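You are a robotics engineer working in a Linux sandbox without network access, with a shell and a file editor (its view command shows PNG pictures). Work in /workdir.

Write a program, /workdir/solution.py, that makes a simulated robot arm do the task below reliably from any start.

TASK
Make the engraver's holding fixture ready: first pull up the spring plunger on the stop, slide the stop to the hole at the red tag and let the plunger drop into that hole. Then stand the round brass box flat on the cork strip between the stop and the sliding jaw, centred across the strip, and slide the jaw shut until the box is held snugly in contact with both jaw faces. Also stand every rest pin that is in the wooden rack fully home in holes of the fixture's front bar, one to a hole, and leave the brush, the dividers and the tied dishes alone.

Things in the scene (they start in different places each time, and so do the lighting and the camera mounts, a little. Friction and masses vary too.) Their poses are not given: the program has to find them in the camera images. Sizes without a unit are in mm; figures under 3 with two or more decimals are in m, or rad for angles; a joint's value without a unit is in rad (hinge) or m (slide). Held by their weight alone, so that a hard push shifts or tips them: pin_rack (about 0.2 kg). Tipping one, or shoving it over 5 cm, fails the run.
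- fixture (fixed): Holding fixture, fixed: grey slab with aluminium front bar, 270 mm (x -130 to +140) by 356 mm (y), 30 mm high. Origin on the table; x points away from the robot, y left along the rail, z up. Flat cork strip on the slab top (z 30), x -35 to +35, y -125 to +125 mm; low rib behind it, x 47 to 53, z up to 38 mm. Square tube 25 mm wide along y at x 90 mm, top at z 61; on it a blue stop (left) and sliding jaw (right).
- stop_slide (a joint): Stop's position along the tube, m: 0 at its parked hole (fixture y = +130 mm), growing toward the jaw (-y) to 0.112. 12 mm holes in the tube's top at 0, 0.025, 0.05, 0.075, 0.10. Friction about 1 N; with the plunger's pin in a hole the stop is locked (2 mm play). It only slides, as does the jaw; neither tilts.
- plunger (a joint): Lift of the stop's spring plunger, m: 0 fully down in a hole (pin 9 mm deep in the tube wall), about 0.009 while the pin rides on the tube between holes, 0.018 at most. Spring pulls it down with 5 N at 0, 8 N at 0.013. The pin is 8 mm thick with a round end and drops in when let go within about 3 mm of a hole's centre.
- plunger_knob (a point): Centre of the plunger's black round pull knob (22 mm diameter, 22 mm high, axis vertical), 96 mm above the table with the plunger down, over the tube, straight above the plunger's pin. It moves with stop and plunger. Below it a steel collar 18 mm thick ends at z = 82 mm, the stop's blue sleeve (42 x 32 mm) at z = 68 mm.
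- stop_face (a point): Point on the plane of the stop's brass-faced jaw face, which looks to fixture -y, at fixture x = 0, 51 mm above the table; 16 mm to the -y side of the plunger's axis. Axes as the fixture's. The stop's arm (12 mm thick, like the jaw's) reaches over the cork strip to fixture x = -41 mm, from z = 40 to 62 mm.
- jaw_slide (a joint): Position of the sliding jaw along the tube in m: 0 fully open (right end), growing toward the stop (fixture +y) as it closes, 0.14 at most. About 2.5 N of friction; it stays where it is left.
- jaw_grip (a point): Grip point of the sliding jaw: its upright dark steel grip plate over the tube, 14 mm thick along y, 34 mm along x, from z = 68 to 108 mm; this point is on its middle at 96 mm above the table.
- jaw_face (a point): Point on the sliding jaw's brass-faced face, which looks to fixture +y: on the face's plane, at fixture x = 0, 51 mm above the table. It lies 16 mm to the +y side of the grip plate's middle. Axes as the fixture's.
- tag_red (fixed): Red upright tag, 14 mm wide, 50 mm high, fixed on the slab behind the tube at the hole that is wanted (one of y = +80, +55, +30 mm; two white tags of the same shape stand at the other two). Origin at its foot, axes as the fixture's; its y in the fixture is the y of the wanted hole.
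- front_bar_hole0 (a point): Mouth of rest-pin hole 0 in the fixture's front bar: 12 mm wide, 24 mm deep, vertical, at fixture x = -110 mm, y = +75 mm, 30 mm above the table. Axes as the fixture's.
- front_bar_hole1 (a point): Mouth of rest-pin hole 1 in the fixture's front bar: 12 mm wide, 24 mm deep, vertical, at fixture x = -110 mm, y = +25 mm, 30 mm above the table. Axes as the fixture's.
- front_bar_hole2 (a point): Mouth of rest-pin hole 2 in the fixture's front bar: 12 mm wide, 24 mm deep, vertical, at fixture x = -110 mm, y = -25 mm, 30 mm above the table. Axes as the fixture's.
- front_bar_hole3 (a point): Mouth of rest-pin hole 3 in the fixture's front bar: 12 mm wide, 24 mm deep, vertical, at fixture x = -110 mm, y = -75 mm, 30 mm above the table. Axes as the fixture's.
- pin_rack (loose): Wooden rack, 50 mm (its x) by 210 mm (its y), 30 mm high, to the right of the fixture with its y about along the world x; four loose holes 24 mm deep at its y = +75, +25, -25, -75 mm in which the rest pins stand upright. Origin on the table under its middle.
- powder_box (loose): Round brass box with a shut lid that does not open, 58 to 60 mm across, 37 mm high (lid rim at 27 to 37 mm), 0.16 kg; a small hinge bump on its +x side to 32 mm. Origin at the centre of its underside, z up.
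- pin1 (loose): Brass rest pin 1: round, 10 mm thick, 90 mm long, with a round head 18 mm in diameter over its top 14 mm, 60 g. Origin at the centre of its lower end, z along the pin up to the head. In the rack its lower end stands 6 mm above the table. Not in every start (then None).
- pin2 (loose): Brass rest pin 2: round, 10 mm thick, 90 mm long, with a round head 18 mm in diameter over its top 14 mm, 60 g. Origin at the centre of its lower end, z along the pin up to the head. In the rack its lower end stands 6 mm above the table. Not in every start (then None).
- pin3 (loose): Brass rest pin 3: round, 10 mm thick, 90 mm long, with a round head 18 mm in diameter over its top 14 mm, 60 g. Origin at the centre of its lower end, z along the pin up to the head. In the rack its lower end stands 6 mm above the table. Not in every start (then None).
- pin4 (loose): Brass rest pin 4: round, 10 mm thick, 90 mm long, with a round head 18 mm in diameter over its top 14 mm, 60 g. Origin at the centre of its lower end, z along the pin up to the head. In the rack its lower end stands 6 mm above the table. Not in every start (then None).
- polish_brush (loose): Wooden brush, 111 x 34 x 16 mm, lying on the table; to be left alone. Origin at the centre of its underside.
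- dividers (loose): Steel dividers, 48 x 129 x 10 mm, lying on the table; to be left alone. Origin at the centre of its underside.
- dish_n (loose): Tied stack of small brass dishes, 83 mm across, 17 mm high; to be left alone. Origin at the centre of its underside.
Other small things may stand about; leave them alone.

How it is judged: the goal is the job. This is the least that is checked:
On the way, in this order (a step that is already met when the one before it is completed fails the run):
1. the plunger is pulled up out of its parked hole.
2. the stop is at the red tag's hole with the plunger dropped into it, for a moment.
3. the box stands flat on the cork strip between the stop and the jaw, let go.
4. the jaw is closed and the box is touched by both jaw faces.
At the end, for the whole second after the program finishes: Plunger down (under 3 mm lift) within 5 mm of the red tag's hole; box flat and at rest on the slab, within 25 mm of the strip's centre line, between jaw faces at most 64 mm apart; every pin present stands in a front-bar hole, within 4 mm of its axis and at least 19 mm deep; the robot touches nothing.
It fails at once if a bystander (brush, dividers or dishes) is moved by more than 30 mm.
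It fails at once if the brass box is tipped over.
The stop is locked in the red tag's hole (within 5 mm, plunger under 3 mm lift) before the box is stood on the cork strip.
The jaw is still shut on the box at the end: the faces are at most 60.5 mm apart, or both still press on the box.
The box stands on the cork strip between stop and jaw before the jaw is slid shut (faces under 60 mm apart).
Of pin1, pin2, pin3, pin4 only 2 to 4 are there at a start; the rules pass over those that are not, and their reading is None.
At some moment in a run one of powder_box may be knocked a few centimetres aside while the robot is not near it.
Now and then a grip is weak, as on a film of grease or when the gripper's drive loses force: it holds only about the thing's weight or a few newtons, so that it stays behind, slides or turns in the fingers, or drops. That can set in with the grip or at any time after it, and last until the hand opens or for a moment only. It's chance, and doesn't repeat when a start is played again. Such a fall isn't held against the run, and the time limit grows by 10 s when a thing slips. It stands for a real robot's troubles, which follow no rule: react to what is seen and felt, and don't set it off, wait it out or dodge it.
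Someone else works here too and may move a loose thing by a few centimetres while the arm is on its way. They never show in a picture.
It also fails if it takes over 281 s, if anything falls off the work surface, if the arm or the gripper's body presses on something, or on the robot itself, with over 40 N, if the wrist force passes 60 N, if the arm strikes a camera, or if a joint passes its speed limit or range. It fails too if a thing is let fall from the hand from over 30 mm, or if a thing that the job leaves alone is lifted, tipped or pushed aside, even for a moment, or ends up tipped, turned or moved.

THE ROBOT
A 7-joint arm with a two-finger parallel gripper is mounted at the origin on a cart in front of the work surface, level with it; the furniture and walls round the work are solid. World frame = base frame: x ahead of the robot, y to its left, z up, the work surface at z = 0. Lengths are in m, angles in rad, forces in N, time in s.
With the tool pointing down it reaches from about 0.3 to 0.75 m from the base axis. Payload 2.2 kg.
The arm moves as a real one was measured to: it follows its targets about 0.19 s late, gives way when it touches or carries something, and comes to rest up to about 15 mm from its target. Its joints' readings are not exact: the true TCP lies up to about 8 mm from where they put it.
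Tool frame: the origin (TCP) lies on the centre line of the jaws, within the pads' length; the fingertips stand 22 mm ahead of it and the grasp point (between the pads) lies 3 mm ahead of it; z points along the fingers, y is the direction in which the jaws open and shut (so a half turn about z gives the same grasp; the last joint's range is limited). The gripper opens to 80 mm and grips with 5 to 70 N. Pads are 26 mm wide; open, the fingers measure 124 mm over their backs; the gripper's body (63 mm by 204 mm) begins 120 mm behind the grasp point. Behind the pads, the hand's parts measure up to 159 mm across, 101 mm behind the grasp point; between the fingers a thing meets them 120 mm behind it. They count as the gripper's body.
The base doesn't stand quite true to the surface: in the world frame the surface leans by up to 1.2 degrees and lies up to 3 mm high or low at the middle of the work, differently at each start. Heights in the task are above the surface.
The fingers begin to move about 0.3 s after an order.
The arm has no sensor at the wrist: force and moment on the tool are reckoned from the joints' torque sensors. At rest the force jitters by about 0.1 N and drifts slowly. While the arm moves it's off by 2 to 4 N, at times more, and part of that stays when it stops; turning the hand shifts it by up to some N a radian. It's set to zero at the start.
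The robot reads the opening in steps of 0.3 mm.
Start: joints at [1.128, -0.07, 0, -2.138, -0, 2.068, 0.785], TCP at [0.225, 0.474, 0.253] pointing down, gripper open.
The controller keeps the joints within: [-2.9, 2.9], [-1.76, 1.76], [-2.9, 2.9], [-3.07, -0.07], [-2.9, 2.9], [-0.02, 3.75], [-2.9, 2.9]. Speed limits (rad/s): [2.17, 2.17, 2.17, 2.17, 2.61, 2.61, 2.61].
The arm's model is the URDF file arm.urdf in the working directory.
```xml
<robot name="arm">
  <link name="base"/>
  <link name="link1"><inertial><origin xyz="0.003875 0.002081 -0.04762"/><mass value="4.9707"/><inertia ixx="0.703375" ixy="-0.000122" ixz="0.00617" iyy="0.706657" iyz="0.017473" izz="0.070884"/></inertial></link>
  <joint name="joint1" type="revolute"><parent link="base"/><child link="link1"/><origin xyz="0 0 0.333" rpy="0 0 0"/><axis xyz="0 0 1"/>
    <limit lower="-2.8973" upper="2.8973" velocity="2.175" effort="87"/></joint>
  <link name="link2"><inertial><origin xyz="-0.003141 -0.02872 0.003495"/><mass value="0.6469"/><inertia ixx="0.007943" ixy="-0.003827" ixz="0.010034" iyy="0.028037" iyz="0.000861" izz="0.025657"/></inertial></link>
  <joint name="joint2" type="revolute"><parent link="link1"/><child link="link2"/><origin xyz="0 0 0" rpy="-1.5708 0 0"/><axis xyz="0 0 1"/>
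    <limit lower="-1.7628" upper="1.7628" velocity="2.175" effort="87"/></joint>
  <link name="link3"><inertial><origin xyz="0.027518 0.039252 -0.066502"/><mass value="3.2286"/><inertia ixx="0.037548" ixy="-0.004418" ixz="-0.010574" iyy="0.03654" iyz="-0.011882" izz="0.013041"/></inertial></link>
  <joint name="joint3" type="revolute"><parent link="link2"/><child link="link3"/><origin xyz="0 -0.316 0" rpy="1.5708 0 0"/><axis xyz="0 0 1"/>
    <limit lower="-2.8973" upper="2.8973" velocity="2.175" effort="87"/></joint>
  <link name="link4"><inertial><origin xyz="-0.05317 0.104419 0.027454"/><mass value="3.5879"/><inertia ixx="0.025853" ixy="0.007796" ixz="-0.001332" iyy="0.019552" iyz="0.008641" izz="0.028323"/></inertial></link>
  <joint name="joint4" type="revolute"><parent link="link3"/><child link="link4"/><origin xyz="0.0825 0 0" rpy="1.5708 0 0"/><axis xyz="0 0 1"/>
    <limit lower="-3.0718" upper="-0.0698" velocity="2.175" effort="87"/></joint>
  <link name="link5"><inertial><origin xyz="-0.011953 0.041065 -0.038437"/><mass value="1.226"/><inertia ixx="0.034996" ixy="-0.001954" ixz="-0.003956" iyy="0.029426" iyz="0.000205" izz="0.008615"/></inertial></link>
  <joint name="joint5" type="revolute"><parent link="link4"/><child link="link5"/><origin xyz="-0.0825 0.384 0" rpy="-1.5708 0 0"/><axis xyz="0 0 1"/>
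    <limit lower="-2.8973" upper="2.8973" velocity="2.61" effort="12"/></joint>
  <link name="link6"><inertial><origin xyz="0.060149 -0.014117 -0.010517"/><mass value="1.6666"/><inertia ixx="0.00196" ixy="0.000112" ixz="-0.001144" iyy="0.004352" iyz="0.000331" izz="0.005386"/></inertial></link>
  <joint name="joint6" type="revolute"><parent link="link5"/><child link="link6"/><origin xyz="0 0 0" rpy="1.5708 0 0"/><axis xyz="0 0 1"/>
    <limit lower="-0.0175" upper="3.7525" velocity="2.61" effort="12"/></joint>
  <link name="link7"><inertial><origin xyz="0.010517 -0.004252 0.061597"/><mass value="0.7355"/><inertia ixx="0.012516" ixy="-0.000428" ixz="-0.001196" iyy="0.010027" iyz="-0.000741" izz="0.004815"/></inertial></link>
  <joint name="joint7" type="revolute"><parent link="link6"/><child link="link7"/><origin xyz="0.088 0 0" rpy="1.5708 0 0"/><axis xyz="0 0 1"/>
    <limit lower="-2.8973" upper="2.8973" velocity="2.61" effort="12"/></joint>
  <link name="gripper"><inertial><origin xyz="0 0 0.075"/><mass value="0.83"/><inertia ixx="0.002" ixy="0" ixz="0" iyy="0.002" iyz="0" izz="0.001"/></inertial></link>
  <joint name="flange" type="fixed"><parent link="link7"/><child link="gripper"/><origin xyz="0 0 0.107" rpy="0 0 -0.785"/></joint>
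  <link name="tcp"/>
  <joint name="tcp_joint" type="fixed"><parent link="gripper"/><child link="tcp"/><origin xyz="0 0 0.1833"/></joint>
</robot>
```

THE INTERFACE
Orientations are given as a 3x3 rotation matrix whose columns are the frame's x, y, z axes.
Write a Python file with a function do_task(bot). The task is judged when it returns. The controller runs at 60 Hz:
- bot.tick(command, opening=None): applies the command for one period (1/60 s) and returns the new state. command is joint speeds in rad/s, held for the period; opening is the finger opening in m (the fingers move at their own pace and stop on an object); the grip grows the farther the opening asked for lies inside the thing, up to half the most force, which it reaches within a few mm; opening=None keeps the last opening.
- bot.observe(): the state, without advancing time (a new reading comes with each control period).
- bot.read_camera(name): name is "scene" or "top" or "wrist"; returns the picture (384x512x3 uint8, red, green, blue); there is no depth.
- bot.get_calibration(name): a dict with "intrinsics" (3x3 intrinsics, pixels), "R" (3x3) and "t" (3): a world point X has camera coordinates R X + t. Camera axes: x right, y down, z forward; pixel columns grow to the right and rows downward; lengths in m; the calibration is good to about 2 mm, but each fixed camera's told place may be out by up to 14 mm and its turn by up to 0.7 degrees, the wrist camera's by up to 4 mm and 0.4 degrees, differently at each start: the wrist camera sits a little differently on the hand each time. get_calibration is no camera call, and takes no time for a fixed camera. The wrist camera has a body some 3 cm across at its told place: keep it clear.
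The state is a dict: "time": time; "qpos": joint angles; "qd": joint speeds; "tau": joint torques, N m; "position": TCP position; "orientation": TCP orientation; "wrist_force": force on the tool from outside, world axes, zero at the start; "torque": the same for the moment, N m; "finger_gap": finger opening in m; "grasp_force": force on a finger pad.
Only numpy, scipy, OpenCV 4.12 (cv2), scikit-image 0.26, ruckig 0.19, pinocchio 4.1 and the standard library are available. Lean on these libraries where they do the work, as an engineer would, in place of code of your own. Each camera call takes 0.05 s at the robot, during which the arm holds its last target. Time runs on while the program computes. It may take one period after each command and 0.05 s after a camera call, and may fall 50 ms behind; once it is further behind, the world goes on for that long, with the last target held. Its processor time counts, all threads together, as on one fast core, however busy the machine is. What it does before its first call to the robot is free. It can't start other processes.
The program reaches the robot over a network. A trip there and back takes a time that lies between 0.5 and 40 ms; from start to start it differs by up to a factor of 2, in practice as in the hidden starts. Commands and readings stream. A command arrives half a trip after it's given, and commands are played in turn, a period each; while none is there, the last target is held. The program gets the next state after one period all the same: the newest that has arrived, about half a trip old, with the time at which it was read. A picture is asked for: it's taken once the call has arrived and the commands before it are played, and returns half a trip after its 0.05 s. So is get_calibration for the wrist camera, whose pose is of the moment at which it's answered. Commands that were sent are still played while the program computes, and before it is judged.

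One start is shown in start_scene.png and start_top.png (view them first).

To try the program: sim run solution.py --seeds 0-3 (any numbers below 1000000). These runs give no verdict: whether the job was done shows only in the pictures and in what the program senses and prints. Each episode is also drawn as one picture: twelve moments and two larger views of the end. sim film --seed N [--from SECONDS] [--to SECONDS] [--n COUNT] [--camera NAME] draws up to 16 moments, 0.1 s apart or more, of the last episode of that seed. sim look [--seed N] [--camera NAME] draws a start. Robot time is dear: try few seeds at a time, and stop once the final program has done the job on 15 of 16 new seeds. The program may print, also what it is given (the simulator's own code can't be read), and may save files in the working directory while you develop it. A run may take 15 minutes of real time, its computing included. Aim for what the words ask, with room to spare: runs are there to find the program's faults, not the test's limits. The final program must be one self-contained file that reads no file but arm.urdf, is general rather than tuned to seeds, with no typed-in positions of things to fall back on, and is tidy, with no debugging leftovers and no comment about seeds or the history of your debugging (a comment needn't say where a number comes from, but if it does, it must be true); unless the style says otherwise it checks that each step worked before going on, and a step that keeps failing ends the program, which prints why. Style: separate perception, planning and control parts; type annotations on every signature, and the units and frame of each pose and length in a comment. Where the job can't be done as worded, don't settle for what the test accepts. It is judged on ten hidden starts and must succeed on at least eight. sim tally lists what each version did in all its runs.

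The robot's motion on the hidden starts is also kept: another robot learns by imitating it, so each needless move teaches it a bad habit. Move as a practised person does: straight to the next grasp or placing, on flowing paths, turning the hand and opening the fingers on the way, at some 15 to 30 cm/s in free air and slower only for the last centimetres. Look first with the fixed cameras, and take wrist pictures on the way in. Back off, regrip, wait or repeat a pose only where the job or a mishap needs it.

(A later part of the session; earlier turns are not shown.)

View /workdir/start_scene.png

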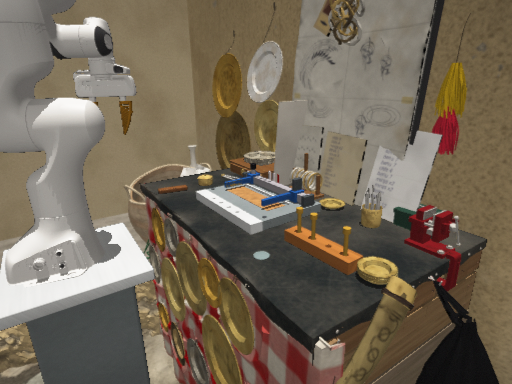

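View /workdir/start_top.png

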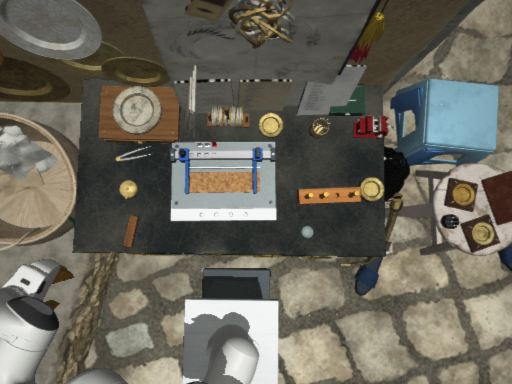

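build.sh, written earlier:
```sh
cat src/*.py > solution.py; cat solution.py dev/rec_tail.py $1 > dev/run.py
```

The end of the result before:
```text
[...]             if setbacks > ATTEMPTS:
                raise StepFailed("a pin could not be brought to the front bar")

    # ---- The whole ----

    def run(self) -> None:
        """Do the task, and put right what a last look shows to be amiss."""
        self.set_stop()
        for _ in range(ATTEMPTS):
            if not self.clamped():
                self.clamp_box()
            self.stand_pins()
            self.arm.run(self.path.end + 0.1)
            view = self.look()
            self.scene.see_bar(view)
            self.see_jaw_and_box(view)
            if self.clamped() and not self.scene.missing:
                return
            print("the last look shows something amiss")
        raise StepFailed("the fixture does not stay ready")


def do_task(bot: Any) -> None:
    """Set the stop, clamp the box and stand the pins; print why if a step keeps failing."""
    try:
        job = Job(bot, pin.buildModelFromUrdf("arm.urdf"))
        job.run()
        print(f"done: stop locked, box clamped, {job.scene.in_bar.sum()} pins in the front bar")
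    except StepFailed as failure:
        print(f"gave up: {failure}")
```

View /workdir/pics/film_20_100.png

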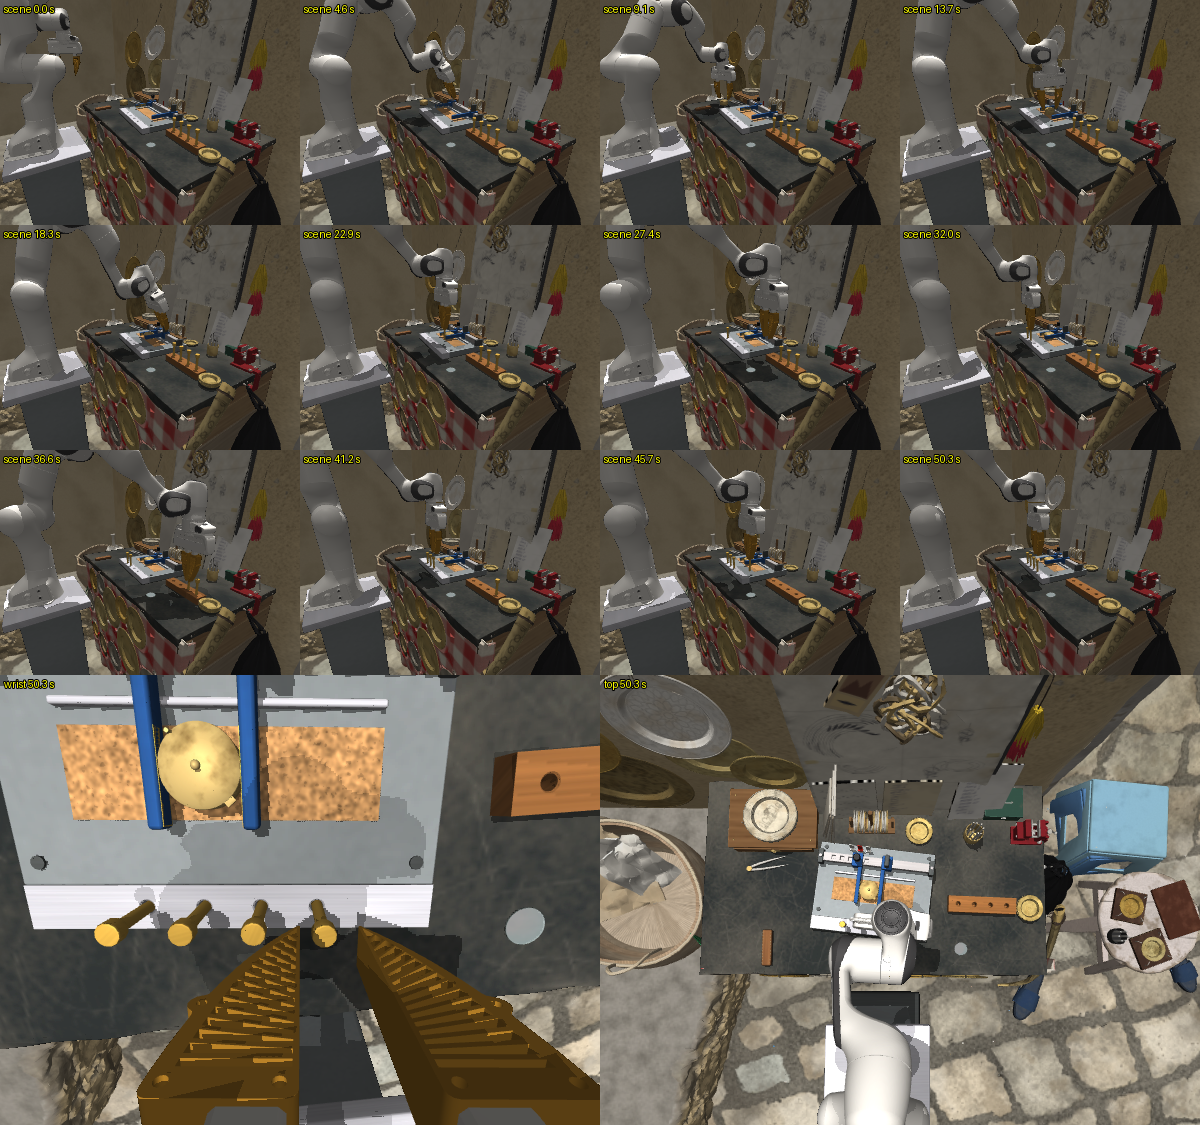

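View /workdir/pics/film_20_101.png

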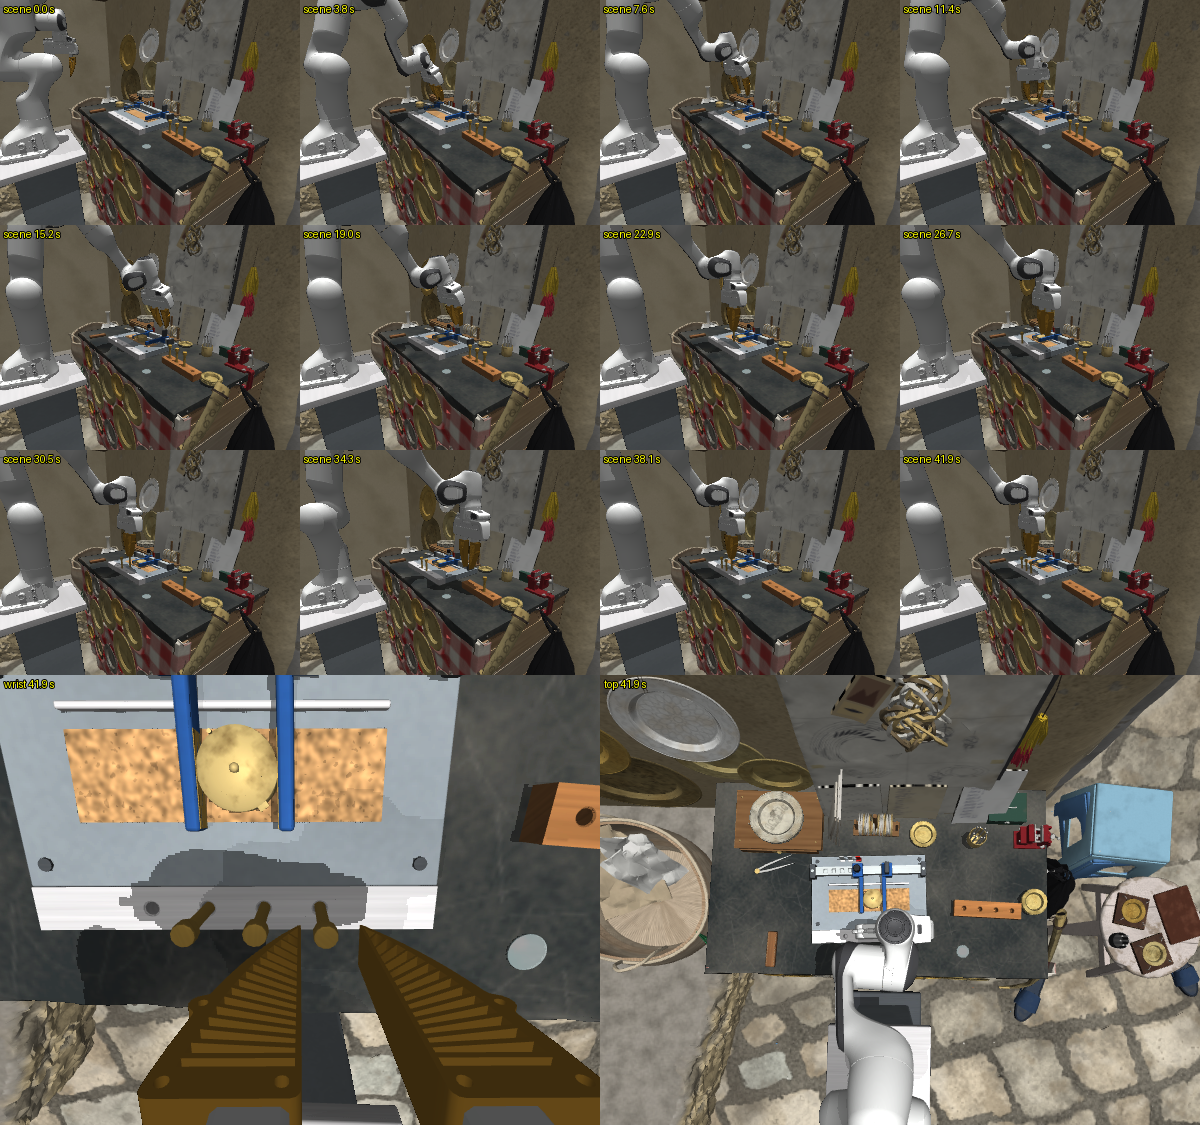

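```bash
cd /workdir && cat > dev/hook_pin.py <<'E'
def _HOOK(r,o,st={}):
    s=getattr(r,'last',None)
    if s is None: return o
    if 't' not in st:
        if s['time']>19 and 0.0105<s['finger_gap']<0.016 and s['position'][2]>0.108 and s['position'][1]<-0.2 or 'g' in st:
            st.setdefault('g',s['time'])
            if s['time']>=st['g']+DELAY: st['t']=s['time']; print('FORCED DROP',s['position'])
    if 't' in st and s['time']<st['t']+0.15: return 0.022
    return o
_ins=Job.insert_pin
def _ins2(self,*a):
    _ins(self,*a)
    if self.scene.in_bar.any() and 't' in _HOOK.__defaults__[0] and not self.scene.missing: raise StepFailed('TEST OVER')
Job.insert_pin=_ins2
E
sh dev/build.sh dev/hook_pin.py; echo "DELAY=0.15" >> dev/run.py; sim run dev/run.py --seeds 35;  sh dev/build.sh dev/hook_pin.py; echo "DELAY=1.9" >> dev/run.py; sim run dev/run.py --seeds 36
```

```text
seed 35: ran (45.61 s, 0.49 s of it while the program computed)
  peaks (forces smoothed over 0.04 s; joint_speed as a share of its limit): {'wrist_N': 10.93, 'joint_speed': 0.71}; upsets: ['powder_box was moved 22 mm at 1.4 s']
  printed:
    LOG r24960747
    [21.1] FORCED DROP [ 0.4868 -0.253   0.1306]
    [21.8] the thing has slipped out of the hand
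    [40.3] the pin has not gone into its hole yet
    [41.3] the pin has not gone into its hole yet
    [42.3] the pin has not gone into its hole yet
    [44.3] gave up: TEST OVER
seed 35 drawn, picture: /workdir/pics/film_21_35.png
1 run
seed 36: ran (55.66 s, 0.07 s of it while the program computed)
  peaks (forces smoothed over 0.04 s; joint_speed as a share of its limit): {'wrist_N': 12.26, 'joint_speed': 0.52}
  printed:
    LOG r25117879
    [23.7] FORCED DROP [ 0.4364 -0.0238  0.1274]
    [24.3] the pin has not gone into its hole yet
    [25.3] the pin has not gone into its hole yet
    [26.2] the pin has not gone into its hole yet
    [27.2] the pin has not gone into its hole yet
    [28.1] the pin has not gone into its hole yet
    [29.1] the pin has not gone into its hole yet
    [30.1] the pin has not gone into its hole yet
    [31.1] the pin has not gone into its hole yet
    [32.0] the pin has not gone into its hole yet
    [33.0] the pin has not gone into its hole yet
    [34.0] the pin has not gone into its hole yet
    [34.9] the pin has not gone into its hole yet
    [35.9] the pin has not gone into its hole yet
    [36.9] the pin has not gone into its hole yet
    [37.9] the pin has not gone into its hole yet
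    [38.8] the pin has not gone into its hole yet
    [39.8] the pin has not gone into its hole yet
    [40.8] the pin has not gone into its hole yet
    [41.7] the pin has not gone into its hole yet
    [42.7] the pin has not gone into its hole yet
    [43.7] the pin has not gone into its hole yet
    [44.6] the pin has not gone into its hole yet
    [54.3] gave up: TEST OVER
seed 36 drawn, picture: /workdir/pics/film_22_36.png
1 run
```

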